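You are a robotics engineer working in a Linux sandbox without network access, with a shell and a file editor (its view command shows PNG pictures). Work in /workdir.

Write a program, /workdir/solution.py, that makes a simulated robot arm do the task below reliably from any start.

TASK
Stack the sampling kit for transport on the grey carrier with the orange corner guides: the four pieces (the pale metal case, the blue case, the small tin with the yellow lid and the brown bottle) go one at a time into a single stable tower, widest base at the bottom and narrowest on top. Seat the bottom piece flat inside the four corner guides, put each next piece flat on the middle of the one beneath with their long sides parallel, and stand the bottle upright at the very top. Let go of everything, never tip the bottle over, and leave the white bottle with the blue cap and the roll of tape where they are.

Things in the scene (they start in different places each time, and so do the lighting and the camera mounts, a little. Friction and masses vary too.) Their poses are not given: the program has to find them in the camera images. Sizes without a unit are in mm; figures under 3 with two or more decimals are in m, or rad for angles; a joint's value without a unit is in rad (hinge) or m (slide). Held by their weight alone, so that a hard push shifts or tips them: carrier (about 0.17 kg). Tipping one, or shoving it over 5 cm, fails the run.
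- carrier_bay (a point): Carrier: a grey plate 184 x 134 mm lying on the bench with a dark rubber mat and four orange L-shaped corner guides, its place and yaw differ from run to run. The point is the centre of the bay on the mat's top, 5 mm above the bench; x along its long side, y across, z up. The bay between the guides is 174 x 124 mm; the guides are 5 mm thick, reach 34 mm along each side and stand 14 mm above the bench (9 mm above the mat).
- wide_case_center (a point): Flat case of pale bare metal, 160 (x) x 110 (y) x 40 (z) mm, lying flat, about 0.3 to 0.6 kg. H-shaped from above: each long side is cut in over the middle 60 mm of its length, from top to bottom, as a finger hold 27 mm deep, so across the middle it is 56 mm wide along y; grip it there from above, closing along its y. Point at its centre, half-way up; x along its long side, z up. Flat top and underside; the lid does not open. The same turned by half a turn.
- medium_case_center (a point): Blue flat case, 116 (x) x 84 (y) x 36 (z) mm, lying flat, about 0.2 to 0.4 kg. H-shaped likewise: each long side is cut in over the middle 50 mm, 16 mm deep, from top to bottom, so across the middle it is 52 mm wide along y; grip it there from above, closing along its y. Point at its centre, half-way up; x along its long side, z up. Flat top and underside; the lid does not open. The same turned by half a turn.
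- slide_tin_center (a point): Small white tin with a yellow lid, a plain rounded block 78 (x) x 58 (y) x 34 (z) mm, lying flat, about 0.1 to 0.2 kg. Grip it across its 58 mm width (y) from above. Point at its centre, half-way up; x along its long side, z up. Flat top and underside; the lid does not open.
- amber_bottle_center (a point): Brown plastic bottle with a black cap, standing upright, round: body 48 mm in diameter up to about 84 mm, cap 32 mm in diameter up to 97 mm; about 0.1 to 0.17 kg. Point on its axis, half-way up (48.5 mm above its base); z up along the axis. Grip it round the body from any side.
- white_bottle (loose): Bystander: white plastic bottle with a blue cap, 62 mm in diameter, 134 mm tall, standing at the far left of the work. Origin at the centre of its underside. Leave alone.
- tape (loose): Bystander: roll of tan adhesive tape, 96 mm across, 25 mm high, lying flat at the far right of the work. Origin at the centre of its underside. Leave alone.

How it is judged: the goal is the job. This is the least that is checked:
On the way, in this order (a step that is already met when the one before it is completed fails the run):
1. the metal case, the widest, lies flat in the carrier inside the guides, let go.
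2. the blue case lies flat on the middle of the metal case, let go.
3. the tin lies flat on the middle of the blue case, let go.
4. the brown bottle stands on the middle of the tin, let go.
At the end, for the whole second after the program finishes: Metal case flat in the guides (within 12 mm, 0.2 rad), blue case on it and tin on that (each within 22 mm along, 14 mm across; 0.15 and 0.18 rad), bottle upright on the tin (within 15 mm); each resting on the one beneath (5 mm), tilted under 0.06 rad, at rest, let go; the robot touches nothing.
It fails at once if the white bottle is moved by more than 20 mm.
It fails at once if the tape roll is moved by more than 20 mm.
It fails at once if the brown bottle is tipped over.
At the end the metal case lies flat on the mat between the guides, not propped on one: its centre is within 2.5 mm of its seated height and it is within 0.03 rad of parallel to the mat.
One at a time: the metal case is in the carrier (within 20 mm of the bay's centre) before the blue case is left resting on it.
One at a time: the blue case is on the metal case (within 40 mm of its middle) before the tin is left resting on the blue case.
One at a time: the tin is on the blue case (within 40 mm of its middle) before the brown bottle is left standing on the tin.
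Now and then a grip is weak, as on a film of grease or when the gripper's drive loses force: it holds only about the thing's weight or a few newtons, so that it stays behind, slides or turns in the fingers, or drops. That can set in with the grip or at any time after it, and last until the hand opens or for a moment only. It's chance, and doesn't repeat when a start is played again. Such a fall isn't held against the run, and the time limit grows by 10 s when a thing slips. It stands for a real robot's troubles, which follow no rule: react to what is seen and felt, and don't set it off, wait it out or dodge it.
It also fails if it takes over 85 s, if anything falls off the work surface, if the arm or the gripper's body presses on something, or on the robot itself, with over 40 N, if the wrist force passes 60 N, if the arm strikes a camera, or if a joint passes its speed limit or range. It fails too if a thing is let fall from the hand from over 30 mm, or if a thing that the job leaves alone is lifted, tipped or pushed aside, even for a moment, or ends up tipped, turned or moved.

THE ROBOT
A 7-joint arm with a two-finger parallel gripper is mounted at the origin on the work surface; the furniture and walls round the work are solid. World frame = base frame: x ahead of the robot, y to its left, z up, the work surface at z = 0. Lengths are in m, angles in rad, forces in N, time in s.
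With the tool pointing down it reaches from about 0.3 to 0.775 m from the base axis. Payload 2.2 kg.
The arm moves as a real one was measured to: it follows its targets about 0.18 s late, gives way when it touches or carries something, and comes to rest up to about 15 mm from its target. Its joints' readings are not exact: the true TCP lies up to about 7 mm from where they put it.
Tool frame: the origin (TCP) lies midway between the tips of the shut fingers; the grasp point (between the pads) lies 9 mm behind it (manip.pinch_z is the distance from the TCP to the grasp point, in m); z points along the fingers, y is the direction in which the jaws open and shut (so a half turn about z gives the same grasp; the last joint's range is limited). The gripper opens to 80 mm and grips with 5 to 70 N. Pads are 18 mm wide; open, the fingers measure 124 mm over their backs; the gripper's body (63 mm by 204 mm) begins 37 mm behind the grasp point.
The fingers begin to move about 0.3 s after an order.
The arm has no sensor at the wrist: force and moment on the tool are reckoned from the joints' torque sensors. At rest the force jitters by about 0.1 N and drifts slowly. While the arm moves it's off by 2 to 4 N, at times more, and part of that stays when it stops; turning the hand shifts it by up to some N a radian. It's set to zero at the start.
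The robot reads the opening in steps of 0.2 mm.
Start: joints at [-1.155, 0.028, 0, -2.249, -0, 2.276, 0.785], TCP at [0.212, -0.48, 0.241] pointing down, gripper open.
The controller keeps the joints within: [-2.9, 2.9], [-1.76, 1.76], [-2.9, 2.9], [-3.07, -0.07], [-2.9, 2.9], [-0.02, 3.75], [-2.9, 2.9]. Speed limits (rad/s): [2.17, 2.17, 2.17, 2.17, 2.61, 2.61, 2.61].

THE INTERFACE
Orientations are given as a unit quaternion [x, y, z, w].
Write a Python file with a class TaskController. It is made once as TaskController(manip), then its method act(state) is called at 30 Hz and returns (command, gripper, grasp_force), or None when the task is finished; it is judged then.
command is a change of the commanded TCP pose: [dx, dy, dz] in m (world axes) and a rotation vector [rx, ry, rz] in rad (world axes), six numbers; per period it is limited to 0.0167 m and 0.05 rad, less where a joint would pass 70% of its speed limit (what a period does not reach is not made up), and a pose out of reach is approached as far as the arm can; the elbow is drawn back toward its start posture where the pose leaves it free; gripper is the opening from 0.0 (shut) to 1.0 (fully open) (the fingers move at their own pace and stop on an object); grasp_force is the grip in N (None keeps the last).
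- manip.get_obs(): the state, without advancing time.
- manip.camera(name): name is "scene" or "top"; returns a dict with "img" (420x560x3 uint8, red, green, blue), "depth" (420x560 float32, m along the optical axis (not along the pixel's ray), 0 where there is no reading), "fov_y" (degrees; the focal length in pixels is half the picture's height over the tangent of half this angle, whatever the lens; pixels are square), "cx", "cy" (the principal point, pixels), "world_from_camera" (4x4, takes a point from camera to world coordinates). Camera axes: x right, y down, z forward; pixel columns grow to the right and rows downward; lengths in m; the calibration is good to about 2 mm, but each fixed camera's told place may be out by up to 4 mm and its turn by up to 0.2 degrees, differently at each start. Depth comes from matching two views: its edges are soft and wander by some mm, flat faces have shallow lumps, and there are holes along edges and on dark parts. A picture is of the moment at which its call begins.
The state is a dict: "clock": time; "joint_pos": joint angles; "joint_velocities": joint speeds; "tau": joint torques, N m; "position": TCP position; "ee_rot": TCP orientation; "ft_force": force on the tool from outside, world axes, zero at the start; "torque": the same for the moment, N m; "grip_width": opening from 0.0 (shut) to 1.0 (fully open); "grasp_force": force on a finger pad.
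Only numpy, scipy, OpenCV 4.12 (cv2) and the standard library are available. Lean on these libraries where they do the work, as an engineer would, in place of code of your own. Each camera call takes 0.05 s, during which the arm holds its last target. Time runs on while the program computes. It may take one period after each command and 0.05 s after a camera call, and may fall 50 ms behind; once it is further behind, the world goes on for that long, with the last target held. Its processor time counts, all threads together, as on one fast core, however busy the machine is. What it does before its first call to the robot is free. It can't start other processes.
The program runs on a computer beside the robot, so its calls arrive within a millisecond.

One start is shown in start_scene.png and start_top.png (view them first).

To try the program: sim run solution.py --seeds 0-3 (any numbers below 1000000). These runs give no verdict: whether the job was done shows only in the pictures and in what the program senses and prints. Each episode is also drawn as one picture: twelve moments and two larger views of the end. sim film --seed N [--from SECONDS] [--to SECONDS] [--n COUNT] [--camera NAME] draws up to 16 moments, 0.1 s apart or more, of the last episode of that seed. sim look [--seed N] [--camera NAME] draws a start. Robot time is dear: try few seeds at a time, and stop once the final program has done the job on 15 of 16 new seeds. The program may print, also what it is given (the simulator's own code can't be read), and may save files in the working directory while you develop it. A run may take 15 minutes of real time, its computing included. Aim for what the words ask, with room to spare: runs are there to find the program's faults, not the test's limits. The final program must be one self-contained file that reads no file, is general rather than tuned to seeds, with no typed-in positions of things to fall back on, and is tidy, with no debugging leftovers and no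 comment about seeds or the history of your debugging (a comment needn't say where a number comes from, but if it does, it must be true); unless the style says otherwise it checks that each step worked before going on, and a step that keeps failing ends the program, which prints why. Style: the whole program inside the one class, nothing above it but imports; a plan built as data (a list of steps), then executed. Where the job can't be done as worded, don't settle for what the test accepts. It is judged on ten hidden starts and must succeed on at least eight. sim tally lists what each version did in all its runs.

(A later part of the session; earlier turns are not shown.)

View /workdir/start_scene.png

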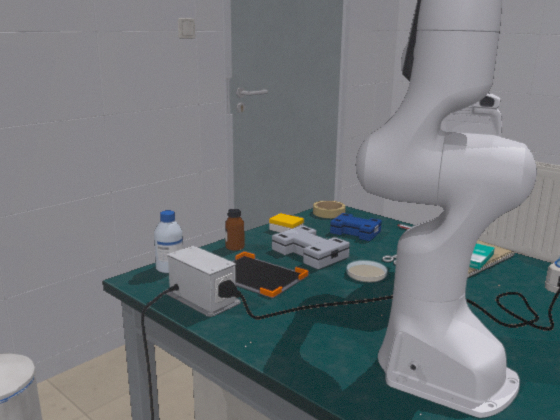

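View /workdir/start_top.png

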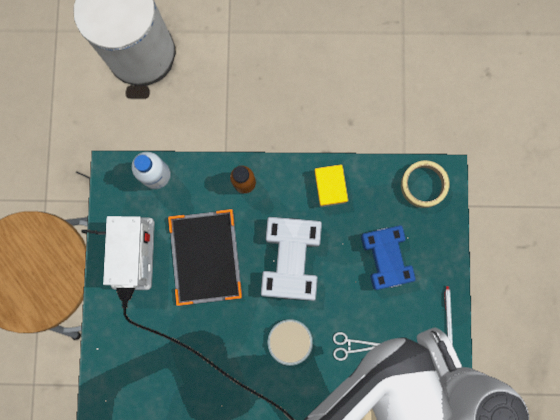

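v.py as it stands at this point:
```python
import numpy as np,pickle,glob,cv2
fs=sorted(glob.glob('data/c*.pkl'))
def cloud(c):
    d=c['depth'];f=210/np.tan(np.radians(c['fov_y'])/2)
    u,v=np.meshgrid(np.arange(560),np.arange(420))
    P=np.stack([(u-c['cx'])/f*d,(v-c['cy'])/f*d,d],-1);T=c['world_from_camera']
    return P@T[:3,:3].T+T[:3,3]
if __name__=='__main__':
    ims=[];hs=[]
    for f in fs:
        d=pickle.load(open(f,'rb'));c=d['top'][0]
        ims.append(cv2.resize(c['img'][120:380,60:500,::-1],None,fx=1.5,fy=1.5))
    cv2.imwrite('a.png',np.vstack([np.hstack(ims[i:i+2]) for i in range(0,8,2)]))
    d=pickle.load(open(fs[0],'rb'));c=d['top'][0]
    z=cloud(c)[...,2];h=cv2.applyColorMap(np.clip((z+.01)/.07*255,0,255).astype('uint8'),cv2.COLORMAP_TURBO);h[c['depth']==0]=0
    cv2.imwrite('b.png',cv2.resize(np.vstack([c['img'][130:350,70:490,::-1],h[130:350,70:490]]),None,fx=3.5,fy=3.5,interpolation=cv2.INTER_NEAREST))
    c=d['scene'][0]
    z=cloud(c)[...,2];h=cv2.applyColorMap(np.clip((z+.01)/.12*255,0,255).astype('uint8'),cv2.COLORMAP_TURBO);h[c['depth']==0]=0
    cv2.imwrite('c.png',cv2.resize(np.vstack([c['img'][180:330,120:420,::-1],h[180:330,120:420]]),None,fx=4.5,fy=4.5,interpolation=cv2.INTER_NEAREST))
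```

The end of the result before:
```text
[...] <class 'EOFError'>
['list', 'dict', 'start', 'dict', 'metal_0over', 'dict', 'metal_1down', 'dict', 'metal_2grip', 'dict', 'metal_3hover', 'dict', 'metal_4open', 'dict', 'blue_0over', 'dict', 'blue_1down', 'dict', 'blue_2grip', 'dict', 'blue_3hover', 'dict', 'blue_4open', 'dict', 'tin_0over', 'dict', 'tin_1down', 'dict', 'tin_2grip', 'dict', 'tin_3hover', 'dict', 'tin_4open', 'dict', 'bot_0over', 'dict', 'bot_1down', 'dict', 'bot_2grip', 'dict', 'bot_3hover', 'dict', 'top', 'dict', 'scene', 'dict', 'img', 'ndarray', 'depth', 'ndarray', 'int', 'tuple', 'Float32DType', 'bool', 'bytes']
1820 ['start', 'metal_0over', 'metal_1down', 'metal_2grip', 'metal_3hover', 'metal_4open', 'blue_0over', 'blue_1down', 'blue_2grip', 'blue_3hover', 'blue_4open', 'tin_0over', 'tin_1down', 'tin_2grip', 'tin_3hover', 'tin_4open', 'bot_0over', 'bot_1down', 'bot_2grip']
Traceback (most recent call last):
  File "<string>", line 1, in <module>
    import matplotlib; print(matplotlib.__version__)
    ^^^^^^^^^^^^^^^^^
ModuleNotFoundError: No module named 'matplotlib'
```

```bash
cd /workdir; rm exp/e_*; cat > w.py <<'E'
from v import *
from scipy.spatial.transform import Rotation as R
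np.set_printoptions(precision=1,suppress=True,linewidth=200)
def proj(c,p):
    T=c['world_from_camera'];q=(p-T[:3,3])@T[:3,:3];f=210/np.tan(np.radians(c['fov_y'])/2);return int(q[0]/q[2]*f+c['cx']),int(q[1]/q[2]*f+c['cy'])
rows=[]
for f in sorted(glob.glob('exp/r_*')):
    log,sh=pickle.load(open(f,'rb'))
    for cam in('top','scene'):
        r=[]
        for n in['metal_0over','metal_3hover','blue_3hover','bot_0over']:
            c=sh[n][cam];u,v=proj(c,sh[n]['obs']['position']);im=cv2.resize(c['img'][v-65:v+55,u-60:u+60,::-1],None,fx=3.5,fy=3.5,interpolation=cv2.INTER_CUBIC);cv2.circle(im,(212,229),3,(0,0,255));r.append(im)
        rows.append(np.hstack(r))
cv2.imwrite('a.png',np.vstack(rows))
log,sh=pickle.load(open(sorted(glob.glob('exp/r_*'))[0],'rb'))
for i,l in enumerate(log[:520]):
    if i%4==0:
        e=(R.from_euler('ZYX',[l['yaw'],0,np.pi])*R.from_quat(l['ee_rot']).inv()).as_rotvec()
        print('%.2f'%l['clock'],l['tag'],l['ref']*1e3,'err',(l['position']-l['ref'])*1e3,'b',(l['cmd']-l['ref'])*1e3,'r',e*1e3,l['br']*1e3,'F',l['ft_force'],'%.1f %.1f'%(l['grip_width']*80,l['grasp_force']))
E
python3 w.py
```

View /workdir/a.png

```text
0.00 metal over [ 212.6 -480.1  242. ] err [-0.4 -0.5  0.1] b [0. 0. 0.] r [1.5 0.7 1.6] [0. 0. 0.] F [0. 0. 0.] 80.0 0.0
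0.28 metal over [ 221.4 -469.8  240.4] err [ -9.2 -10.7   1.7] b [0. 0. 0.] r [ 1.5  0.7 36.3] [0. 0. 0.] F [-0.5 -0.3 -0.3] 80.0 0.0
0.42 metal over [ 240.  -448.2  236.9] err [-23.7 -30.3   5. ] b [0. 0. 0.] r [  1.    0.7 101.1] [0. 0. 0.] F [-0.5 -1.5  1.1] 80.0 0.0
0.55 metal over [ 265.7 -418.2  232.1] err [-34.3 -48.7   6.2] b [0. 0. 0.] r [ -6.7  -3.3 163.1] [0. 0. 0.] F [-2.3 -2.   0.1] 80.0 0.0
0.68 metal over [ 296.1 -382.7  226.4] err [-39.1 -60.2   6.1] b [0. 0. 0.] r [-15.1 -10.  202.7] [0. 0. 0.] F [ 0.2 -1.6  0.4] 80.0 0.0
0.82 metal over [ 328.8 -344.6  220.3] err [-40.  -65.    6.6] b [0. 0. 0.] r [-15.5 -14.5 222.8] [0. 0. 0.] F [ 0.7 -2.1 -1.1] 80.0 0.0
0.95 metal over [ 361.1 -306.9  214.2] err [-38.7 -63.7   7.3] b [0. 0. 0.] r [-11.6 -17.8 225.9] [0. 0. 0.] F [-0.5  0.8  2. ] 80.0 0.0
1.08 metal over [ 390.6 -272.5  208.7] err [-35.6 -57.4   7.4] b [0. 0. 0.] r [ -6.4 -19.1 213.8] [0. 0. 0.] F [-0.4 -2.   0.5] 80.0 0.0
1.22 metal over [ 414.8 -244.3  204.2] err [-30.4 -46.5   7.3] b [0. 0. 0.] r [ -1.9 -17.8 187.5] [0. 0. 0.] F [0.6 0.9 0.2] 80.0 0.0
1.35 metal over [ 431.1 -225.3  201.1] err [-23.  -31.3   8.6] b [0. 0. 0.] r [  2.4 -13.8 147.1] [0. 0. 0.] F [0.4 0.8 0.3] 80.0 0.0
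1.48 metal over [ 437.1 -218.3  200. ] err [-12.  -12.1   7.8] b [0. 0. 0.] r [ 3.8 -9.6 91.7] [0. 0. 0.] F [ 0.6  0.1 -0.9] 80.0 0.0
1.62 metal over [ 437.1 -218.3  178.1] err [-3.4  2.6 26.8] b [0. 0. 0.] r [ 2.4 -7.9 47. ] [0. 0. 0.] F [ 0.3  2.2 -0.9] 80.0 0.0
1.75 metal over [ 437.1 -218.3  130. ] err [ 0.5  5.7 68.2] b [0. 0. 0.] r [ 1.4 -3.  33.4] [0. 0. 0.] F [-0.3 -0.7  0.7] 80.0 0.0
1.88 metal over [ 437.1 -218.3   81.9] err [ 1.3  2.6 89.4] b [0. 0. 0.] r [ 4.8  2.9 18.3] [0. 0. 0.] F [-0.1  1.5  3.2] 80.0 0.0
2.02 metal over [ 437.1 -218.3   60. ] err [-0.6 -0.5 63.9] b [0. 0. 0.] r [1.9 2.  2.6] [0. 0. 0.] F [0.9 0.3 0.4] 80.0 0.0
2.15 metal over [ 437.1 -218.3   60. ] err [-4.6  0.8 17.4] b [0. 0. 0.] r [-10.4  -4.2  -2.6] [0. 0. 0.] F [-0.3  0.4 -0.8] 80.0 0.0
2.28 metal over [ 437.1 -218.3   60. ] err [-7.8  4.  -5.2] b [ 1.2 -0.6  0.6] r [-20.9  -9.2  -3.8] [-3.2 -1.4 -0.6] F [-0.4  1.7 -1.5] 80.0 0.0
2.42 metal over [ 437.1 -218.3   60. ] err [-5.7  4.  -6.1] b [ 3.4 -2.   2.7] r [-17.4  -7.   -5.6] [-9.5 -4.2 -2.2] F [0.5 0.6 1.2] 80.0 0.0
2.55 metal over [ 437.1 -218.3   60. ] err [-0.6  2.3 -3. ] b [ 4.2 -2.9  4.1] r [-9.4  0.1 -5.9] [-13.5  -5.   -4.1] F [-0.7  2.1 -2.5] 80.0 0.0
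2.68 metal over [ 437.1 -218.3   60. ] err [ 2.1  0.8 -0.9] b [ 3.8 -3.3  4.6] r [-3.   3.9 -5.1] [-15.1  -4.1  -5.8] F [-0.1  0.2  0.9] 80.0 0.0
2.82 metal over [ 437.1 -218.3   60. ] err [ 2.5 -0.1 -0.1] b [ 3.  -3.4  4.7] r [ 1.1  4.  -4.2] [-15.2  -2.7  -7.2] F [0.9 0.7 1. ] 80.0 0.0
2.95 metal over [ 437.1 -218.3   60. ] err [ 2.2 -0.9  0. ] b [ 2.2 -3.2  4.6] r [ 3.8  2.9 -3.7] [-14.3  -1.7  -8.5] F [ 0.6  1.3 -1.2] 80.0 0.0
3.08 metal over [ 437.1 -218.3   60. ] err [ 1.8 -1.5 -0.1] b [ 1.6 -2.7  4.7] r [ 5.6  1.6 -3.6] [-12.7  -1.   -9.6] F [ 0.9  0.1 -0.9] 80.0 0.0
3.22 metal over [ 437.1 -218.3   60. ] err [ 1.6 -1.8 -0.3] b [ 1.1 -2.2  4.7] r [ 7.1  0.6 -3.9] [-10.6  -0.7 -10.8] F [ 1.2  0.1 -0.3] 80.0 0.0
3.45 metal down [ 437.1 -218.3   53.1] err [ 1.5 -1.8  6.5] b [ 0.8 -1.9  4.6] r [ 8.7 -0.5 -4.8] [ -9.3  -0.7 -11.5] F [1.9 0.3 0. ] 80.0 0.0
3.58 metal down [ 437.1 -218.3   38. ] err [ 1.3 -2.1 21.5] b [ 0.8 -1.9  4.6] r [ 9.9 -1.4 -4.9] [ -9.3  -0.7 -11.5] F [ 2.3 -0.2  1.7] 80.0 0.0
3.72 metal down [ 437.1 -218.3   22.9] err [ 0.1 -1.9 32.8] b [ 0.8 -1.9  4.6] r [10.1 -4.7 -4.9] [ -9.3  -0.7 -11.5] F [-0.1 -0.2  0.4] 80.0 0.0
3.85 metal down [ 437.1 -218.3   16. ] err [-1.7 -0.7 27.9] b [ 0.8 -1.9  4.6] r [ 8.  -5.2 -4. ] [ -9.3  -0.7 -11.5] F [1.2 1.3 2.5] 80.0 0.0
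3.98 metal down [ 437.1 -218.3   16. ] err [-4.5  1.2 13.8] b [ 0.8 -1.9  4.6] r [ 4.4 -6.9 -3.6] [ -9.3  -0.7 -11.5] F [ 0.9  0.7 -1. ] 80.0 0.0
4.12 metal down [ 437.1 -218.3   16. ] err [-6.   2.   6.5] b [ 2.2 -2.4  2.8] r [ 2.8 -8.8 -3.6] [ -8.6  -2.7 -12.4] F [1.2 0.2 1.7] 80.0 0.0
4.25 metal down [ 437.1 -218.3   16. ] err [-5.   1.3  5.6] b [ 4.  -2.9  0.9] r [ 4.4 -7.6 -4. ] [ -7.5  -5.4 -13.6] F [0.6 0.9 1.9] 80.0 0.0
4.38 metal down [ 437.1 -218.3   16. ] err [-3.   0.4  6.1] b [ 5.2 -3.1 -1. ] r [ 6.5 -4.8 -4.5] [ -5.6  -7.3 -15. ] F [3.2 0.8 2. ] 80.0 0.0
4.52 metal down [ 437.1 -218.3   16. ] err [-1.5  0.   5.4] b [ 5.8 -3.2 -2.8] r [ 6.5 -2.7 -2.5] [ -3.5  -8.4 -16.1] F [1.5 2.7 2.4] 80.0 0.0
4.65 metal down [ 437.1 -218.3   16. ] err [-0.6  0.1  3.4] b [ 6.1 -3.2 -4.2] r [ 4.7 -1.6  1.3] [ -1.7  -9.  -16.2] F [1.4 0.8 1.8] 80.0 0.0
4.78 metal down [ 437.1 -218.3   16. ] err [-0.   0.3  1.4] b [ 6.2 -3.3 -4.8] r [ 2.7 -1.1  5. ] [ -0.7  -9.4 -15. ] F [2.2 0.9 0.3] 80.0 0.0
5.02 metal close [ 437.1 -218.3   16. ] err [ 0.5  0.4 -0.7] b [ 6.2 -3.3 -4.9] r [ 0.7 -0.8  9.5] [ -0.3  -9.6 -14. ] F [1.8 1.7 0.4] 80.0 0.0
5.15 metal close [ 437.1 -218.3   16. ] err [ 0.7  0.3 -0.8] b [ 6.2 -3.3 -4.9] r [ 0.5 -0.6 10.6] [ -0.3  -9.6 -14. ] F [1.7 0.8 0.5] 80.0 0.0
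5.28 metal close [ 437.1 -218.3   16. ] err [ 0.8  0.3 -0.7] b [ 6.2 -3.3 -4.9] r [ 0.6 -0.5 12.2] [ -0.3  -9.6 -14. ] F [1.1 0.8 0.9] 80.0 0.0
5.42 metal close [ 437.1 -218.3   16. ] err [ 0.9  0.4 -0.8] b [ 6.2 -3.3 -4.9] r [ 0.6 -0.6 13.9] [ -0.3  -9.6 -14. ] F [0.4 1.3 1.6] 70.8 0.0
5.55 metal close [ 437.1 -218.3   16. ] err [ 0.6 -0.2 -0.8] b [ 6.2 -3.3 -4.9] r [ 1.2 -0.9 16.2] [ -0.3  -9.6 -14. ] F [-0.3  0.2  1. ] 57.7 0.4
5.68 metal close [ 437.1 -218.3   16. ] err [ 0.6 -0.3 -0.8] b [ 6.2 -3.3 -4.9] r [ 1.5 -1.1 17.6] [ -0.3  -9.6 -14. ] F [-0.9  1.   2.6] 55.3 49.9
5.82 metal close [ 437.1 -218.3   16. ] err [ 0.6 -0.3 -0.8] b [ 6.2 -3.3 -4.9] r [ 1.6 -1.1 19. ] [ -0.3  -9.6 -14. ] F [-0.8  0.8  2.9] 55.3 49.9
5.95 metal close [ 437.1 -218.3   16. ] err [ 0.7 -0.2 -0.8] b [ 6.2 -3.3 -4.9] r [ 1.6 -1.2 20.6] [ -0.3  -9.6 -14. ] F [-1.   1.1  2.9] 55.3 49.9
6.08 metal close [ 437.1 -218.3   16. ] err [ 0.8 -0.2 -0.8] b [ 6.2 -3.3 -4.9] r [ 1.6 -1.2 22. ] [ -0.3  -9.6 -14. ] F [-1.   1.5  2.8] 55.3 49.9
6.22 metal close [ 437.1 -218.3   16. ] err [ 0.8 -0.1 -0.8] b [ 6.2 -3.3 -4.9] r [ 1.7 -1.2 23.4] [ -0.3  -9.6 -14. ] F [-0.6  1.2  3.2] 55.3 49.9
6.35 metal close [ 437.1 -218.3   16. ] err [ 0.9 -0.1 -0.8] b [ 6.2 -3.3 -4.9] r [ 1.7 -1.2 24.8] [ -0.3  -9.6 -14. ] F [-0.1  0.4  2.8] 55.3 49.9
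6.48 metal lift [ 437.1 -218.3   16.2] err [ 0.9 -0.1 -1.1] b [ 6.1 -3.3 -4.9] r [ 1.7 -1.2 26.1] [ -0.2  -9.7 -11.9] F [-0.8  0.5  2.7] 55.3 49.9
6.72 metal lift [ 437.1 -218.3   20.9] err [ 1.  -0.  -5.8] b [ 5.9 -3.3 -4.5] r [ 1.7 -1.2 27. ] [ 0.1 -9.9 -7.6] F [-1.1  0.9  2.9] 55.3 49.9
6.85 metal lift [ 437.1 -218.3   28.3] err [  1.1  -0.  -13.1] b [ 5.9 -3.3 -4.5] r [ 1.5 -0.9 25.8] [ 0.1 -9.9 -7.6] F [0.  0.5 0.1] 55.3 49.9
6.98 metal lift [ 437.1 -218.3   34.1] err [  1.4   0.1 -18.8] b [ 5.9 -3.3 -4.5] r [ 1.1 -0.4 24.7] [ 0.1 -9.9 -7.6] F [ 0.1  1.  -2. ] 55.3 49.9
7.12 metal lift [ 437.1 -218.3   35. ] err [  2.2   0.1 -18.6] b [ 5.9 -3.3 -4.5] r [ 1.3  1.9 23.8] [ 0.1 -9.9 -7.6] F [-1.   0.7 -3. ] 55.3 49.9
7.25 metal lift [ 437.1 -218.3   35. ] err [  3.5  -0.2 -16.3] b [ 5.4 -3.3 -1.8] r [ 2.5  5.1 23.4] [ 0.5 -9.1 -3.8] F [-2.7  1.2 -2.9] 55.3 49.9
7.38 metal lift [ 437.1 -218.3   35. ] err [  4.   -0.3 -14.5] b [ 4.2 -3.2  3. ] r [ 2.6  5.5 21.4] [ 1.3 -7.3  3.4] F [-0.8  2.6 -4.3] 55.3 49.9
7.52 metal lift [ 437.1 -218.3   35. ] err [  4.1  -0.7 -11.5] b [ 2.9 -3.   7.1] r [ 2.3  3.4 16. ] [ 2.1 -5.9  9.2] F [-0.8  0.9 -5.2] 55.3 49.9
7.65 metal lift [ 437.1 -218.3   35. ] err [ 4.5 -1.3 -7.1] b [ 1.5 -2.7  9.9] r [ 2.3  1.7 10.1] [ 2.8 -5.2 13.1] F [-0.9  0.4 -5.5] 55.3 49.9
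7.78 metal lift [ 437.1 -218.3   35.8] err [ 5.  -1.9 -3.7] b [-0.1 -2.1 11.4] r [2.5 0.7 5.3] [ 3.6 -4.9 15.4] F [-0.7  1.8 -5.3] 55.3 49.9
7.92 metal lift [ 437.1 -218.3   51.9] err [  5.3  -2.4 -16.8] b [-0.1 -2.1 11.4] r [ 2.1 -0.   2. ] [ 3.6 -4.9 15.4] F [ 0.8  0.3 -5.6] 55.3 49.9
8.05 metal lift [ 437.1 -218.3   77.1] err [  5.5  -3.  -36.4] b [-0.1 -2.1 11.4] r [ 1.3 -2.9  0.7] [ 3.6 -4.9 15.4] F [ 1.1  2.7 -5. ] 55.3 49.9
8.18 metal lift [ 437.1 -218.3   96.8] err [  7.   -4.9 -39.5] b [-0.1 -2.1 11.4] r [ 2.1 -6.1  1. ] [ 3.6 -4.9 15.4] F [-0.5  1.3 -5.6] 55.3 49.9
8.32 metal carry [ 437.  -213.8  100. ] err [  9.  -11.8 -17.7] b [-0.1 -2.1 11.4] r [ 5.5 -5.8  4.5] [ 3.6 -4.9 15.4] F [ 1.5 -0.6 -4.8] 55.3 49.9
8.45 metal carry [ 436.2 -183.4  100. ] err [  9.9 -41.8   1.4] b [-0.1 -2.1 11.4] r [ 9.6 -2.4 21.7] [ 3.6 -4.9 15.4] F [ 2.8 -0.6 -3.2] 55.3 49.9
8.58 metal carry [ 435.  -136.5  100. ] err [  9.1 -74.3   5.5] b [-0.1 -2.1 11.4] r [ 7.8 -4.8 27.1] [ 3.6 -4.9 15.4] F [-0.7 -2.3 -5.1] 55.3 49.9
8.72 metal carry [433.8 -87.9 100. ] err [  9.2 -85.3   1.8] b [-0.1 -2.1 11.4] r [ -2.4 -17.7  17.2] [ 3.6 -4.9 15.4] F [-0.  -2.8 -4.8] 55.3 49.9
8.85 metal carry [432.9 -52.  100. ] err [ 11.4 -68.4  -0.7] b [-0.1 -2.1 11.4] r [ -7.9 -22.4   0.8] [ 3.6 -4.9 15.4] F [-0.3  1.1 -2.6] 55.3 49.9
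8.98 metal carry [432.6 -42.2  99.2] err [ 10.7 -28.3   0.2] b [-0.1 -2.1 11.4] r [ -9.1 -22.9 -24.9] [ 3.6 -4.9 15.4] F [ 0.8  2.4 -2.3] 55.3 49.9
9.12 metal carry [432.6 -42.2  84.2] err [ 7.3 -0.3 16.5] b [-0.1 -2.1 11.4] r [ -7.2 -22.  -40.4] [ 3.6 -4.9 15.4] F [ 0.4  3.5 -2.4] 55.3 49.9
9.25 metal carry [432.6 -42.2  60.5] err [ 4.2  3.7 37.7] b [-0.1 -2.1 11.4] r [ -6.6 -16.5 -37.3] [ 3.6 -4.9 15.4] F [ 1.2  1.  -4.2] 55.3 49.9
9.38 metal carry [432.6 -42.2  42. ] err [ 0.9 -0.1 45.2] b [-0.1 -2.1 11.4] r [ -9.1  -8.7 -26.4] [ 3.6 -4.9 15.4] F [-2.4  1.9 -2.5] 55.3 49.9
9.52 metal carry [432.6 -42.2  39. ] err [-2.  -2.5 28.5] b [-0.1 -2.1 11.4] r [-11.3  -7.9 -21.4] [ 3.6 -4.9 15.4] F [ 0.3 -0.6 -3.5] 55.3 49.9
9.65 metal carry [432.6 -42.2  39. ] err [-6.  -2.  11.2] b [-0.1 -2.1 11.4] r [-15.4 -13.7 -19.8] [ 3.6 -4.9 15.4] F [ 1.5  0.7 -2.8] 55.3 49.9
9.78 metal carry [432.6 -42.2  39. ] err [-7.6 -1.1  5. ] b [ 2.3 -1.7  9.3] r [-16.8 -16.2 -19.8] [-1.8 -9.9  9. ] F [-0.5  1.6 -3.6] 55.3 49.9
9.92 metal carry [432.6 -42.2  39. ] err [-6.3 -0.7  5.2] b [ 4.5 -1.4  7.8] r [-13.4 -11.1 -16.3] [ -6.6 -14.2   3.3] F [-0.5 -0.  -5.8] 55.3 49.9
10.05 metal carry [432.6 -42.2  39. ] err [-4.6 -0.2  5.7] b [ 6.1 -1.3  6. ] r [ -8.   -5.  -11.6] [ -9.8 -16.5  -0.9] F [-0.3  0.8 -3.9] 55.3 49.9
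10.18 metal carry [432.6 -42.2  39. ] err [-3.1  0.3  5.7] b [ 7.3 -1.3  4.1] r [-3.5 -0.9 -7. ] [-11.4 -17.3  -3.7] F [-0.4 -0.1 -5. ] 55.3 49.9
10.32 metal carry [432.6 -42.2  39. ] err [-2.   0.5  4.5] b [ 8.1 -1.5  2.5] r [-0.9  0.8 -3.2] [-11.9 -17.2  -5.2] F [ 0.6  0.2 -5. ] 55.3 49.9
10.45 metal carry [432.6 -42.2  39. ] err [-1.2  0.5  2.6] b [ 8.6 -1.6  1.5] r [ 0.5  0.8 -0.9] [-11.9 -16.9  -5.7] F [ 0.2  0.2 -4.3] 55.3 49.9
10.58 metal carry [432.6 -42.2  39. ] err [-0.5  0.1  0.8] b [ 8.8 -1.7  1. ] r [ 1.3  0.2 -0.1] [-11.6 -16.7  -5.8] F [-0.5 -0.3 -4.1] 55.3 49.9
10.72 metal carry [432.6 -42.2  39. ] err [-0.  -0.2 -0.3] b [ 8.9 -1.7  1. ] r [ 1.9 -0.3  0.1] [-11.1 -16.8  -5.8] F [ 1.4  1.6 -3.7] 55.3 49.9
10.85 metal carry [432.6 -42.2  39. ] err [ 0.3 -0.4 -0.8] b [ 8.8 -1.6  1.2] r [ 2.5 -0.5 -0. ] [-10.3 -16.9  -5.8] F [ 0.5  0.  -3.8] 55.3 49.9
10.98 metal touch [432.6 -42.2  38.5] err [ 0.5 -0.4 -0.3] b [ 8.7 -1.5  1.4] r [ 2.9 -0.3 -0.3] [ -9.7 -17.   -5.8] F [ 0.8 -0.3 -4. ] 55.3 49.9
11.22 metal touch [432.6 -42.2  36.5] err [ 0.5 -0.3  1.7] b [ 8.7 -1.5  1.4] r [ 3.4 -0.2 -0.8] [ -9.7 -17.   -5.8] F [ 0.8 -0.1 -3.6] 55.3 49.9
11.35 metal touch [432.6 -42.2  34.5] err [ 0.5 -0.4  3.2] b [ 8.7 -1.5  1.4] r [ 3.9  0.2 -0.9] [ -9.7 -17.   -5.8] F [ 0.7 -0.5 -3.2] 55.3 49.9
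11.48 metal touch [432.6 -42.2  32.5] err [ 0.2 -0.4  3.6] b [ 8.7 -1.5  1.4] r [ 4.2  0.3 -1.2] [ -9.7 -17.   -5.8] F [ 0.1 -1.1 -3. ] 55.3 49.9
11.62 metal touch [432.6 -42.2  30.5] err [-0.  -0.3  3.5] b [ 8.7 -1.5  1.4] r [ 4.4  0.1 -1.4] [ -9.7 -17.   -5.8] F [-0.4  1.2 -4. ] 55.3 49.9
11.75 metal touch [432.6 -42.2  28.5] err [-0.1 -0.3  3.4] b [ 8.7 -1.5  1.4] r [ 4.6 -0.1 -1.7] [ -9.7 -17.   -5.8] F [ 1.5  0.3 -2.8] 55.3 49.9
11.88 metal touch [432.6 -42.2  26.5] err [-0.1 -0.4  3.3] b [ 8.7 -1.5  1.4] r [ 4.9 -0.2 -1.9] [ -9.7 -17.   -5.8] F [ 1.3  0.4 -2.5] 55.3 49.9
12.02 metal touch [432.6 -42.2  24.5] err [-0.  -0.4  3.4] b [ 8.7 -1.5  1.4] r [ 5.2 -0.2 -2.1] [ -9.7 -17.   -5.8] F [ 1.7  0.2 -2.2] 55.3 49.9
12.15 metal touch [432.6 -42.2  22.5] err [-0.  -0.4  3.4] b [ 8.7 -1.5  1.4] r [ 5.4 -0.2 -2.4] [ -9.7 -17.   -5.8] F [ 1.   1.5 -3.7] 55.3 49.9
12.28 metal touch [432.6 -42.2  20.5] err [ 0.  -0.4  3.5] b [ 8.7 -1.5  1.4] r [ 5.7 -0.2 -2.6] [ -9.7 -17.   -5.8] F [ 1.1  0.6 -3.2] 55.3 49.9
12.42 metal touch [432.6 -42.2  18.5] err [ 0.  -0.4  3.5] b [ 8.7 -1.5  1.4] r [ 5.9 -0.3 -2.9] [ -9.7 -17.   -5.8] F [ 1.1 -0.3 -3.2] 55.3 49.9
12.55 metal touch [432.6 -42.2  16.5] err [ 0.1 -0.4  3.9] b [ 8.7 -1.5  1.4] r [ 6.2  0.3 -3. ] [ -9.7 -17.   -5.8] F [-2.1  0.5  2.8] 55.3 49.9
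12.68 metal touch [432.6 -42.2  14.5] err [ 0.5 -0.5  6. ] b [ 8.7 -1.5  1.4] r [ 6.7  1.6 -3.4] [ -9.7 -17.   -5.8] F [-1.2 -0.2  0.3] 55.3 49.9
12.82 metal touch [432.6 -42.2  12.5] err [ 0.7 -0.5  7.9] b [ 8.7 -1.5  1.4] r [ 7.2  2.6 -3.8] [ -9.7 -17.   -5.8] F [-2.1 -0.2  2. ] 55.3 49.9
12.95 metal touch [432.6 -42.2  10.5] err [ 1.  -0.5  9.9] b [ 8.7 -1.5  1.4] r [ 7.7  3.9 -4.1] [ -9.7 -17.   -5.8] F [-2.3 -0.3  3.8] 55.3 49.9
13.08 metal open [432.6 -42.2   9. ] err [ 1.3 -0.5 11.4] b [ 8.7 -1.5  1.4] r [ 8.2  5.2 -4.4] [ -9.7 -17.   -5.8] F [-2.6 -0.1  5. ] 55.3 49.9
13.22 metal open [432.6 -42.2   9. ] err [ 1.5 -0.5 11.4] b [ 8.7 -1.5  1.4] r [ 8.6  6.4 -4.7] [ -9.7 -17.   -5.8] F [-3.6 -0.3  6.1] 55.3 49.9
13.35 metal open [432.6 -42.2   9. ] err [ 1.6 -0.5 11.4] b [ 8.7 -1.5  1.4] r [ 9.   6.8 -5. ] [ -9.7 -17.   -5.8] F [-3.3 -0.3  6.1] 55.3 49.9
13.48 metal open [432.6 -42.2   9. ] err [ 2.  -0.5 10.2] b [ 8.7 -1.5  1.4] r [ 9.3  8.5 -5.2] [ -9.7 -17.   -5.8] F [-1.6  0.4  0.9] 61.6 0.0
13.62 metal open [432.6 -42.2   9. ] err [ 2.2 -0.6  7. ] b [ 8.7 -1.5  1.4] r [ 9.2  8.3 -5.1] [ -9.7 -17.   -5.8] F [ 0.8  1.8 -0.6] 74.2 0.0
13.75 metal open [432.6 -42.2   9. ] err [ 2.4 -0.7  5.1] b [ 8.7 -1.5  1.4] r [ 9.3  7.5 -5.1] [ -9.7 -17.   -5.8] F [ 1.4  1.6 -1.2] 79.5 0.0
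13.88 metal open [432.6 -42.2   9. ] err [ 2.7 -0.8  4.8] b [ 8.7 -1.5  1.4] r [ 9.4  7.6 -4.7] [ -9.7 -17.   -5.8] F [ 2.2  1.1 -1.1] 80.0 0.0
14.02 metal open [432.6 -42.2   9. ] err [ 3.  -0.7  4.9] b [ 8.7 -1.5  1.4] r [ 9.5  8.  -4.1] [ -9.7 -17.   -5.8] F [ 1.5  0.9 -1.9] 80.0 0.0
14.25 metal up [432.6 -42.2  16.7] err [ 3.1 -0.6 -2.8] b [ 8.7 -1.5  1.4] r [ 9.6  8.1 -3.1] [ -9.7 -17.   -5.8] F [ 2.2  1.3 -1.6] 80.0 0.0
14.38 metal up [432.6 -42.2  46.7] err [  3.8  -0.7 -32.4] b [ 8.7 -1.5  1.4] r [ 9.6  9.4 -2.4] [ -9.7 -17.   -5.8] F [ 1.2  1.5 -1.1] 80.0 0.0
14.52 metal up [432.6 -42.2  91.4] err [  6.9  -1.5 -69.2] b [ 8.7 -1.5  1.4] r [11.  13.7  0.2] [ -9.7 -17.   -5.8] F [ 0.1  2.  -2.9] 80.0 0.0
14.65 metal up [432.6 -42.2 142.4] err [ 12.7  -3.8 -92.3] b [ 8.7 -1.5  1.4] r [15.9 11.8  6.2] [ -9.7 -17.   -5.8] F [ 1.   0.3 -2.4] 80.0 0.0
14.78 metal up [432.6 -42.2 191.3] err [ 18.6  -6.1 -93.2] b [ 8.7 -1.5  1.4] r [22.5 11.8 14.3] [ -9.7 -17.   -5.8] F [-1.6 -0.9 -1.6] 80.0 0.0
14.92 metal up [432.6 -42.2 229.7] err [ 20.5  -6.9 -74.8] b [ 8.7 -1.5  1.4] r [28.5 14.9 21.2] [ -9.7 -17.   -5.8] F [-0.9  0.4  0.5] 80.0 0.0
15.05 metal up [432.6 -42.2 249.1] err [ 18.   -6.6 -42.9] b [ 8.7 -1.5  1.4] r [32.6 19.9 25.7] [ -9.7 -17.   -5.8] F [1.1 3.1 1.2] 80.0 0.0
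15.18 blue over [432.6 -47.3 249.3] err [13.7 -0.9 -8.4] b [ 8.7 -1.5  1.4] r [34.5 25.4 25.7] [ -9.7 -17.   -5.8] F [-1.5  0.3  3.6] 80.0 0.0
15.32 blue over [432.6 -67.9 246.5] err [10.6 19.8  6.4] b [ 8.7 -1.5  1.4] r [35.2 28.  18. ] [ -9.7 -17.   -5.8] F [0.2 3.1 0.5] 80.0 0.0
15.45 blue over [ 432.5 -101.2  241.9] err [ 9.4 46.2 10. ] b [ 8.7 -1.5  1.4] r [32.6 24.4  8.6] [ -9.7 -17.   -5.8] F [-0.8  3.   1.9] 80.0 0.0
15.58 blue over [ 432.5 -143.7  236. ] err [ 5.7 65.5 12. ] b [ 8.7 -1.5  1.4] r [25.7 16.1  5.8] [ -9.7 -17.   -5.8] F [-0.1  3.4 -0.8] 80.0 0.0
15.72 blue over [ 432.4 -191.9  229.3] err [ 2.8 76.7 14.1] b [ 8.7 -1.5  1.4] r [18.5 15.1  7.1] [ -9.7 -17.   -5.8] F [-1.1  1.5 -2.2] 80.0 0.0
15.85 blue over [ 432.3 -242.3  222.4] err [ 1.1 81.7 16.1] b [ 8.7 -1.5  1.4] r [16.2 17.5  8.1] [ -9.7 -17.   -5.8] F [0.4 2.5 1.3] 80.0 0.0
15.98 blue over [ 432.3 -291.3  215.6] err [-0.5 81.3 17.2] b [ 8.7 -1.5  1.4] r [21.1 16.6  7.1] [ -9.7 -17.   -5.8] F [0.1 2.3 0.7] 80.0 0.0
16.12 blue over [ 432.2 -335.6  209.5] err [-2.  76.3 17.1] b [ 8.7 -1.5  1.4] r [24.  14.2  8.6] [ -9.7 -17.   -5.8] F [ 0.6  0.7 -0.4] 80.0 0.0
16.25 blue over [ 432.2 -371.5  204.5] err [-2.4 66.1 15.8] b [ 8.7 -1.5  1.4] r [24.7 14.  12.6] [ -9.7 -17.   -5.8] F [ 0.9  1.7 -0.3] 80.0 0.0
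16.38 blue over [ 432.1 -395.6  201.2] err [-1.6 49.4 12.7] b [ 8.7 -1.5  1.4] r [28.8 16.2 17.5] [ -9.7 -17.   -5.8] F [-1.6 -0.4 -1. ] 80.0 0.0
16.52 blue over [ 432.1 -404.5  200. ] err [-0.5 26.4  7.6] b [ 8.7 -1.5  1.4] r [32.8 15.8 23.3] [ -9.7 -17.   -5.8] F [-0.3 -0.9 -1.3] 80.0 0.0
16.65 blue over [ 432.1 -404.5  179.8] err [ 0.2  7.  22.9] b [ 8.7 -1.5  1.4] r [34.3 10.8 27.6] [ -9.7 -17.   -5.8] F [ 1.2 -0.8 -0.5] 80.0 0.0
16.78 blue over [ 432.1 -404.5  134.3] err [ 1.2  2.  60.7] b [ 8.7 -1.5  1.4] r [29.6  5.1 27. ] [ -9.7 -17.   -5.8] F [-0.6 -1.   1.6] 80.0 0.0
16.92 blue over [ 432.1 -404.5   86. ] err [ 4.7  2.9 85.1] b [ 8.7 -1.5  1.4] r [23.4  3.5 23.9] [ -9.7 -17.   -5.8] F [ 0.2 -0.2  4. ] 80.0 0.0
17.05 blue over [ 432.1 -404.5   57.4] err [ 7.9  3.2 69.6] b [ 8.7 -1.5  1.4] r [21.   1.3 21.3] [ -9.7 -17.   -5.8] F [1.  0.4 2.1] 80.0 0.0
17.18 blue over [ 432.1 -404.5   56. ] err [ 5.5  4.9 22.7] b [ 8.7 -1.5  1.4] r [19.  -7.6 19.9] [ -9.7 -17.   -5.8] F [ 0.   1.  -2.2] 80.0 0.0
17.32 blue over [ 432.1 -404.5   56. ] err [ 2.   6.1 -4. ] b [ 8.5 -2.   1.7] r [ 17.8 -15.1  19.9] [ -8.2 -18.2  -4.2] F [-0.6  2.2 -1.1] 80.0 0.0
17.45 blue over [ 432.1 -404.5   56. ] err [ 3.2  4.6 -6.1] b [ 7.8 -3.7  3.8] r [ 17.6 -10.5  21.2] [ -2.7 -22.5   2.5] F [ 0.4  2.2 -2.1] 80.0 0.0
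17.58 blue over [ 432.1 -404.5   56. ] err [ 6.2  0.8 -2. ] b [ 6.1 -4.4  5. ] r [20.1  1.1 18.5] [  3.5 -23.5   8.8] F [ 0.1 -0.2 -0.6] 80.0 0.0
17.72 blue over [ 432.1 -404.5   56. ] err [ 6.4 -2.   0.5] b [ 4.  -4.1  5. ] r [18.9  9.  14.4] [  9.8 -21.4  13.9] F [ 0.3  1.  -0.3] 80.0 0.0
17.85 blue over [ 432.1 -404.5   56. ] err [ 4.8 -3.1  1. ] b [ 2.3 -3.2  4.8] r [13.3 11.2 10.5] [ 14.8 -18.   17.7] F [-0.1  0.6  0.2] 80.0 0.0
```

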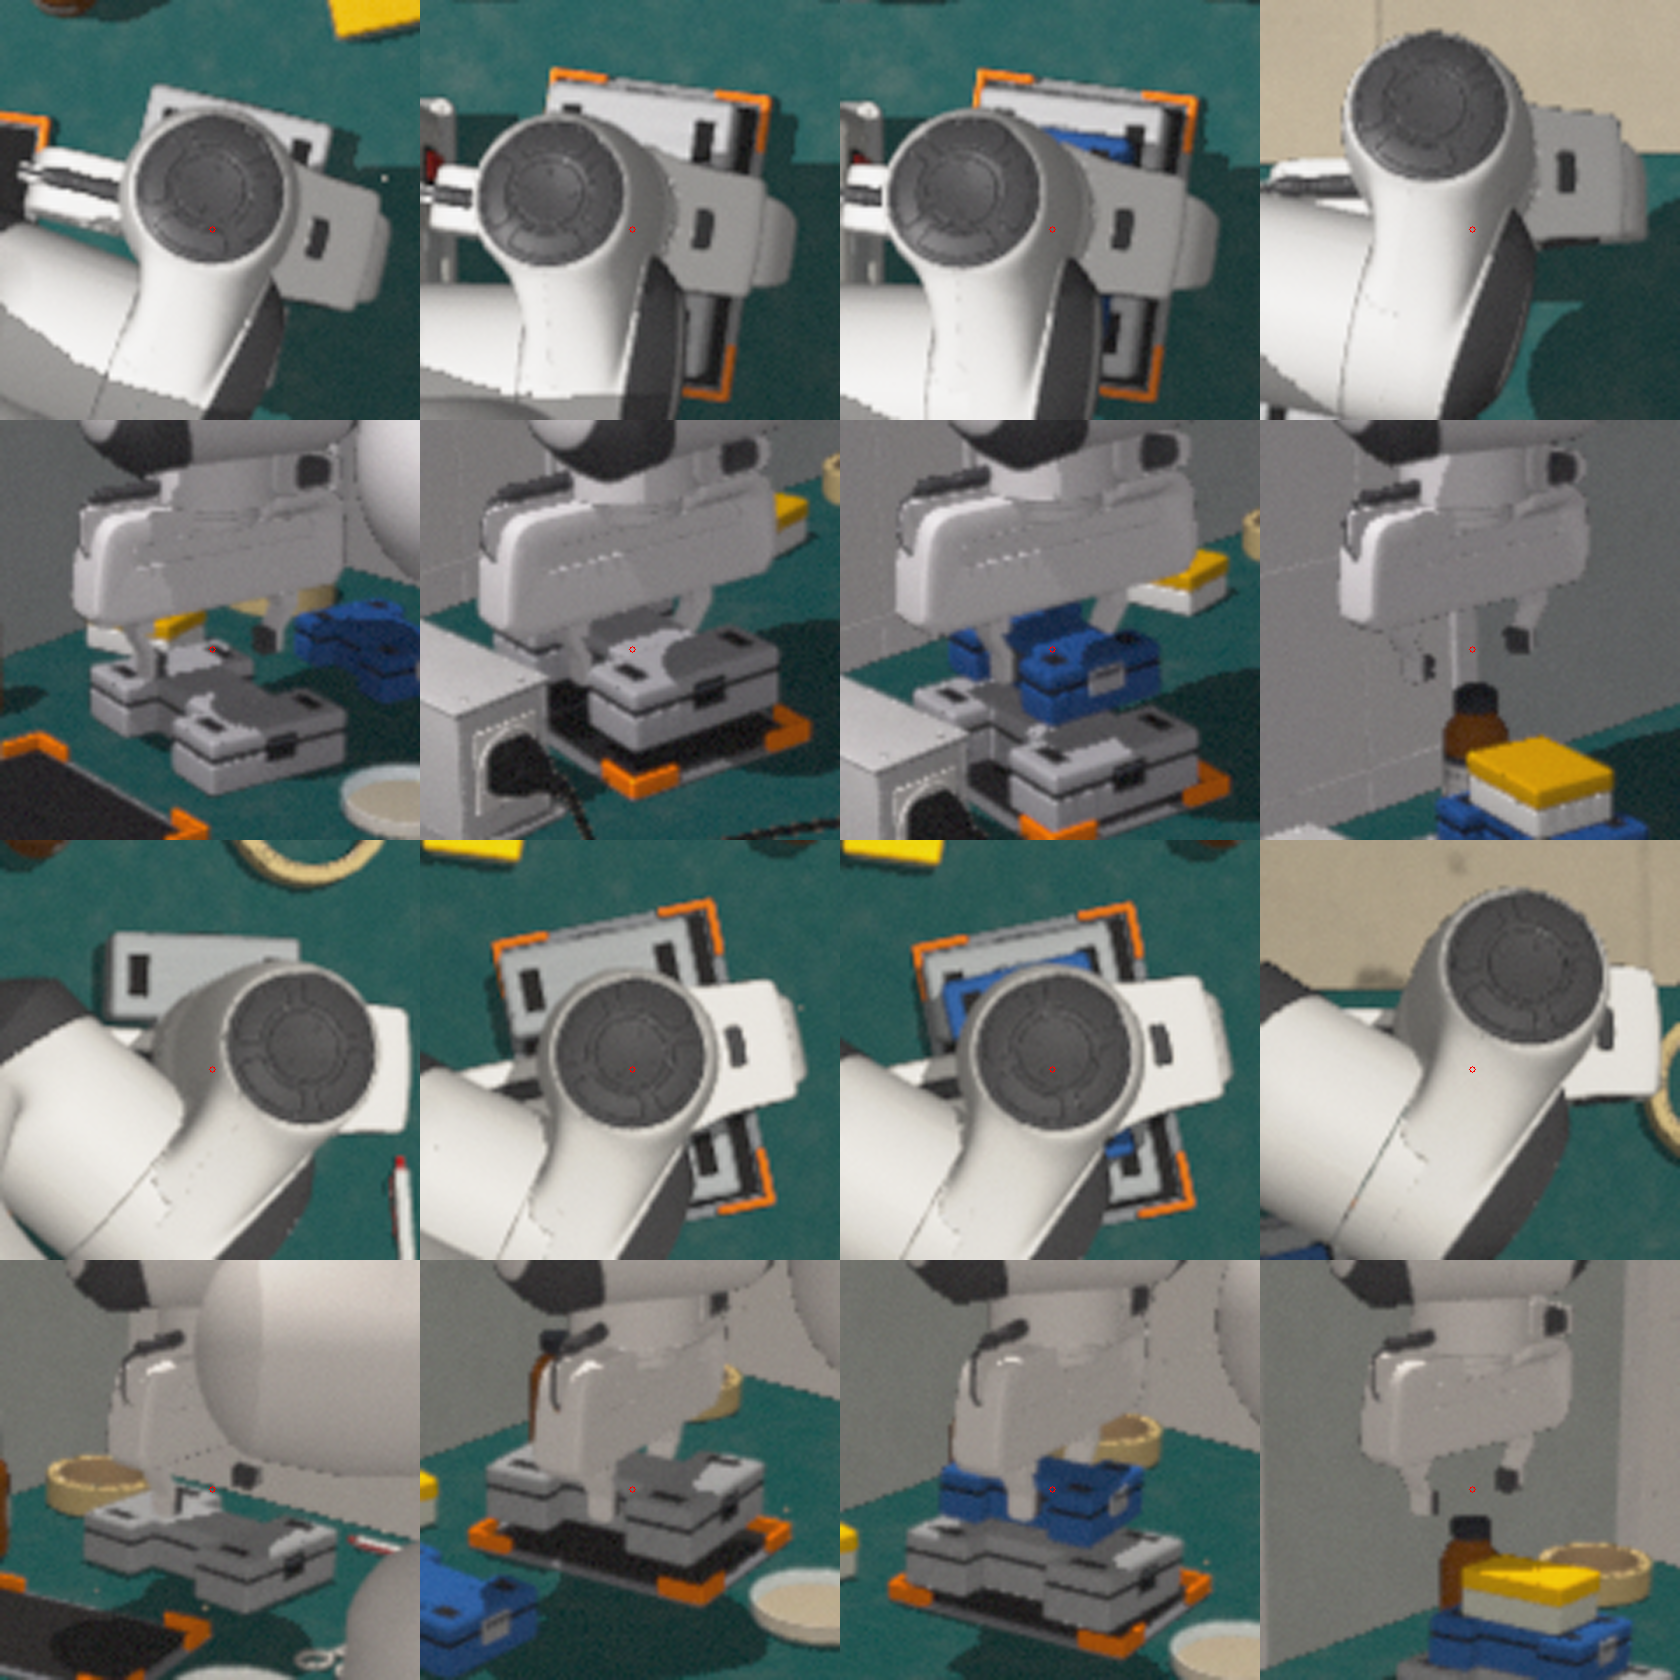

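```bash
cd /workdir; cat > d.py <<'E'
from v import *
from scipy.spatial.transform import Rotation as R
np.set_printoptions(precision=1,suppress=True,linewidth=200)
ims=[]
for f in sorted(glob.glob('exp/r_*')):
    log,sh=pickle.load(open(f,'rb'))
    c=sh['start']['top'];P=cloud(c);H,S,V=cv2.split(cv2.cvtColor(c['img'],cv2.COLOR_RGB2HSV));z0=np.median(P[(H>70)&(H<100)&(S>80)&(abs(P[...,2])<.02)][:,2]);print('z0',z0)
    for n,s in sh.items():
        c=s['top'];o=s['obs'];P=cloud(c)-[0,0,z0];Rt=R.from_quat(o['ee_rot']);L=(P-o['position'])@Rt.as_matrix()
        V=c['img'].max(2);near=(np.hypot(L[...,0],L[...,1])<.06)&(L[...,2]<-.22)&(L[...,2]>-.33)&(c['depth']>0)
        if near.sum()<300: continue
        t,_=cv2.threshold(V[near],0,255,cv2.THRESH_OTSU)
        m=cv2.morphologyEx((near&(V<t)).astype('uint8'),cv2.MORPH_CLOSE,np.ones((3,3)));m=cv2.morphologyEx(m,cv2.MORPH_OPEN,np.ones((7,7)))
        k,l,st,ce=cv2.connectedComponentsWithStats(m);i=1+st[1:,4].argmax();m=(l==i)&near
        h=-np.median(L[m][:,2]);T=c['world_from_camera'];ff=210/np.tan(np.radians(c['fov_y'])/2)
        Q=P[m].mean(0)-(o['position']-Rt.apply([0,0,h]))
        pl=np.linalg.lstsq(np.c_[P[m][:,:2],np.ones(m.sum())],P[m][:,2],rcond=None)[0]
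        print(n,st[i,2:],'h %.1f'%(h*1e3),'r %.1f'%(np.sqrt(st[i,4]/np.pi)*np.median(c['depth'][m])/ff*1e3),Q*1e3,'q1 %.2f'%o['joint_pos'][0],pl[:2]*100,'w %.1f'%(o['grip_width']*80))
        if 'hover' in n or n=='tin_0over':
            u,v=ce[i].astype(int);im=c['img'][...,::-1].copy();im2=im.copy();im2[m,2]=255;ims.append(cv2.resize(np.vstack([im[v-35:v+35,u-35:u+35],im2[v-35:v+35,u-35:u+35]]),None,fx=3,fy=3))
cv2.imwrite('a.png',np.hstack(ims))
E
python3 d.py
```

View /workdir/a.png

```text
z0 0.005639735448533134
start [  47   59 2105] h 291.3 r 32.7 [ 4.3  2.3 -1.4] q1 -1.16 [-4.2 30.2] w 80.0
metal_0over [  45   42 1532] h 292.1 r 34.9 [ 2.3 -2.9 -2.7] q1 -0.60 [-21.8  29.5] w 80.0
metal_1down [  41   40 1348] h 293.1 r 34.0 [ 1.5 -1.1 -2.6] q1 -0.55 [-24.8  27.9] w 80.0
metal_2grip [  42   40 1354] h 292.1 r 34.2 [ 2.7 -1.4 -2. ] q1 -0.52 [-25.6  23.1] w 55.3
metal_3hover [  52   54 1953] h 290.4 r 40.2 [ -1. -11.  -7.] q1 -0.16 [-8.  44.1] w 55.3
metal_4open [  51   52 1847] h 290.1 r 40.0 [ -1.4 -11.4  -6.6] q1 -0.12 [-8.6 43. ] w 80.0
blue_0over [  40   45 1430] h 291.1 r 33.8 [ 3.   0.7 -1.9] q1 -0.66 [-13.3  31.5] w 80.0
blue_1down [  41   42 1339] h 292.8 r 34.0 [ 1.8  0.3 -1.6] q1 -0.69 [-12.3  31.1] w 80.0
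blue_2grip [  40   41 1318] h 291.6 r 33.7 [ 2.3  0.  -1.7] q1 -0.71 [-13.2  30.8] w 51.4
blue_3hover [  55   56 2125] h 290.1 r 40.5 [ -0.8 -11.5  -7.1] q1 -0.20 [-9.2 48.2] w 51.4
blue_4open [  54   55 2046] h 289.7 r 40.7 [ -1.3 -11.6  -6.9] q1 -0.13 [-6.6 45.5] w 80.0
tin_0over [  41   39 1324] h 292.2 r 33.0 [ 0.1 -0.8 -1.4] q1 -0.46 [-17.5  27.7] w 80.0
tin_1down [  41   37 1231] h 291.5 r 33.1 [ 0.6 -1.1 -2.4] q1 -0.47 [-17.4  35.1] w 80.0
tin_2grip [  39   38 1219] h 290.7 r 33.0 [ 0.5 -0.8 -2.4] q1 -0.48 [-23.8  33.8] w 57.5
tin_3hover [  56   60 2298] h 289.6 r 40.7 [ -1.1 -11.4  -6.9] q1 -0.15 [-3.6 47.9] w 57.5
tin_4open [  55   57 2153] h 290.0 r 40.5 [ -2.  -11.4  -7.1] q1 -0.12 [-0.6 50.7] w 80.0
bot_0over [  51   60 1906] h 290.6 r 37.4 [-5.3 -8.2 -6.4] q1 -0.21 [10.4 43.4] w 80.0
bot_1down [  47   57 1711] h 291.5 r 37.4 [-5.  -8.  -6.7] q1 -0.22 [ 5.8 41.9] w 80.0
bot_2grip [  48   57 1723] h 290.7 r 37.6 [-5.  -8.2 -6.2] q1 -0.22 [ 8.3 42.7] w 44.9
z0 -0.001123067371721742
start [  50   49 2068] h 292.7 r 31.9 [ 0.5  4.4 -1.4] q1 -1.16 [-4.4 26.3] w 80.0
metal_0over [  56   43 1877] h 290.5 r 37.9 [-0.9 12.  -6.2] q1 -0.85 [-13.4 -27.4] w 80.0
metal_1down [  54   41 1739] h 291.1 r 38.0 [-0.6 13.3 -6.8] q1 -0.82 [-19.2 -28.3] w 80.0
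metal_2grip [  54   41 1754] h 290.2 r 38.2 [-0.4 13.3 -6. ] q1 -0.81 [-18.  -28.8] w 55.3
metal_3hover [  47   42 1577] h 292.6 r 35.3 [-2.2  6.5 -1.6] q1 -0.52 [-22.9  -4.7] w 55.3
metal_4open [  46   42 1497] h 292.5 r 34.8 [-2.6  5.7 -1.4] q1 -0.50 [-21.3  -2.3] w 80.0
blue_0over [  43   44 1505] h 293.6 r 33.9 [-2.   3.  -1.1] q1 -0.21 [-24.1  -1.1] w 80.0
blue_1down [  42   42 1406] h 294.3 r 33.9 [-2.7  3.5 -1. ] q1 -0.14 [-21.3  -3.3] w 80.0
blue_2grip [  41   42 1375] h 293.9 r 33.7 [-2.   3.1 -1. ] q1 -0.12 [-22.8  -0.4] w 51.6
blue_3hover [  50   44 1671] h 293.4 r 35.0 [-2.5  6.3 -1.7] q1 -0.43 [-21.2   0.3] w 51.6
blue_4open [  48   43 1632] h 292.8 r 35.4 [-2.   6.5 -1.8] q1 -0.46 [-22.4  -5.1] w 80.0
tin_0over [  44   40 1382] h 292.9 r 33.0 [-4.1  4.2 -1.8] q1 -0.24 [-26.3  -4.4] w 80.0
tin_1down [  42   39 1319] h 294.1 r 33.5 [-4.   4.6 -2. ] q1 -0.24 [-25.8  -8.3] w 80.0
tin_2grip [  42   38 1284] h 293.8 r 33.1 [-3.7  3.8 -1.5] q1 -0.24 [-26.8  -0.7] w 57.5
tin_3hover [  51   46 1829] h 292.7 r 35.3 [-2.   6.1 -1.5] q1 -0.46 [-22.3  -2.8] w 57.5
tin_4open [  50   45 1690] h 293.0 r 34.8 [-2.7  5.3 -1.3] q1 -0.47 [-16.8  -1.9] w 80.0
bot_0over [  55   46 1839] h 291.9 r 35.8 [-4.3 10.2 -3.6] q1 -0.50 [-11.6 -21.8] w 80.0
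bot_1down [  51   40 1601] h 291.3 r 35.3 [-3.7  9.8 -3.3] q1 -0.50 [-15.1 -14.8] w 80.0
bot_2grip [  52   38 1589] h 291.6 r 35.2 [-4.7  9.9 -3.6] q1 -0.50 [-16.2 -17.1] w 44.1
bot_3hover [  55   50 2143] h 292.7 r 35.0 [-1.5  5.4 -1.1] q1 -0.49 [-19.4   2.1] w 44.1
```

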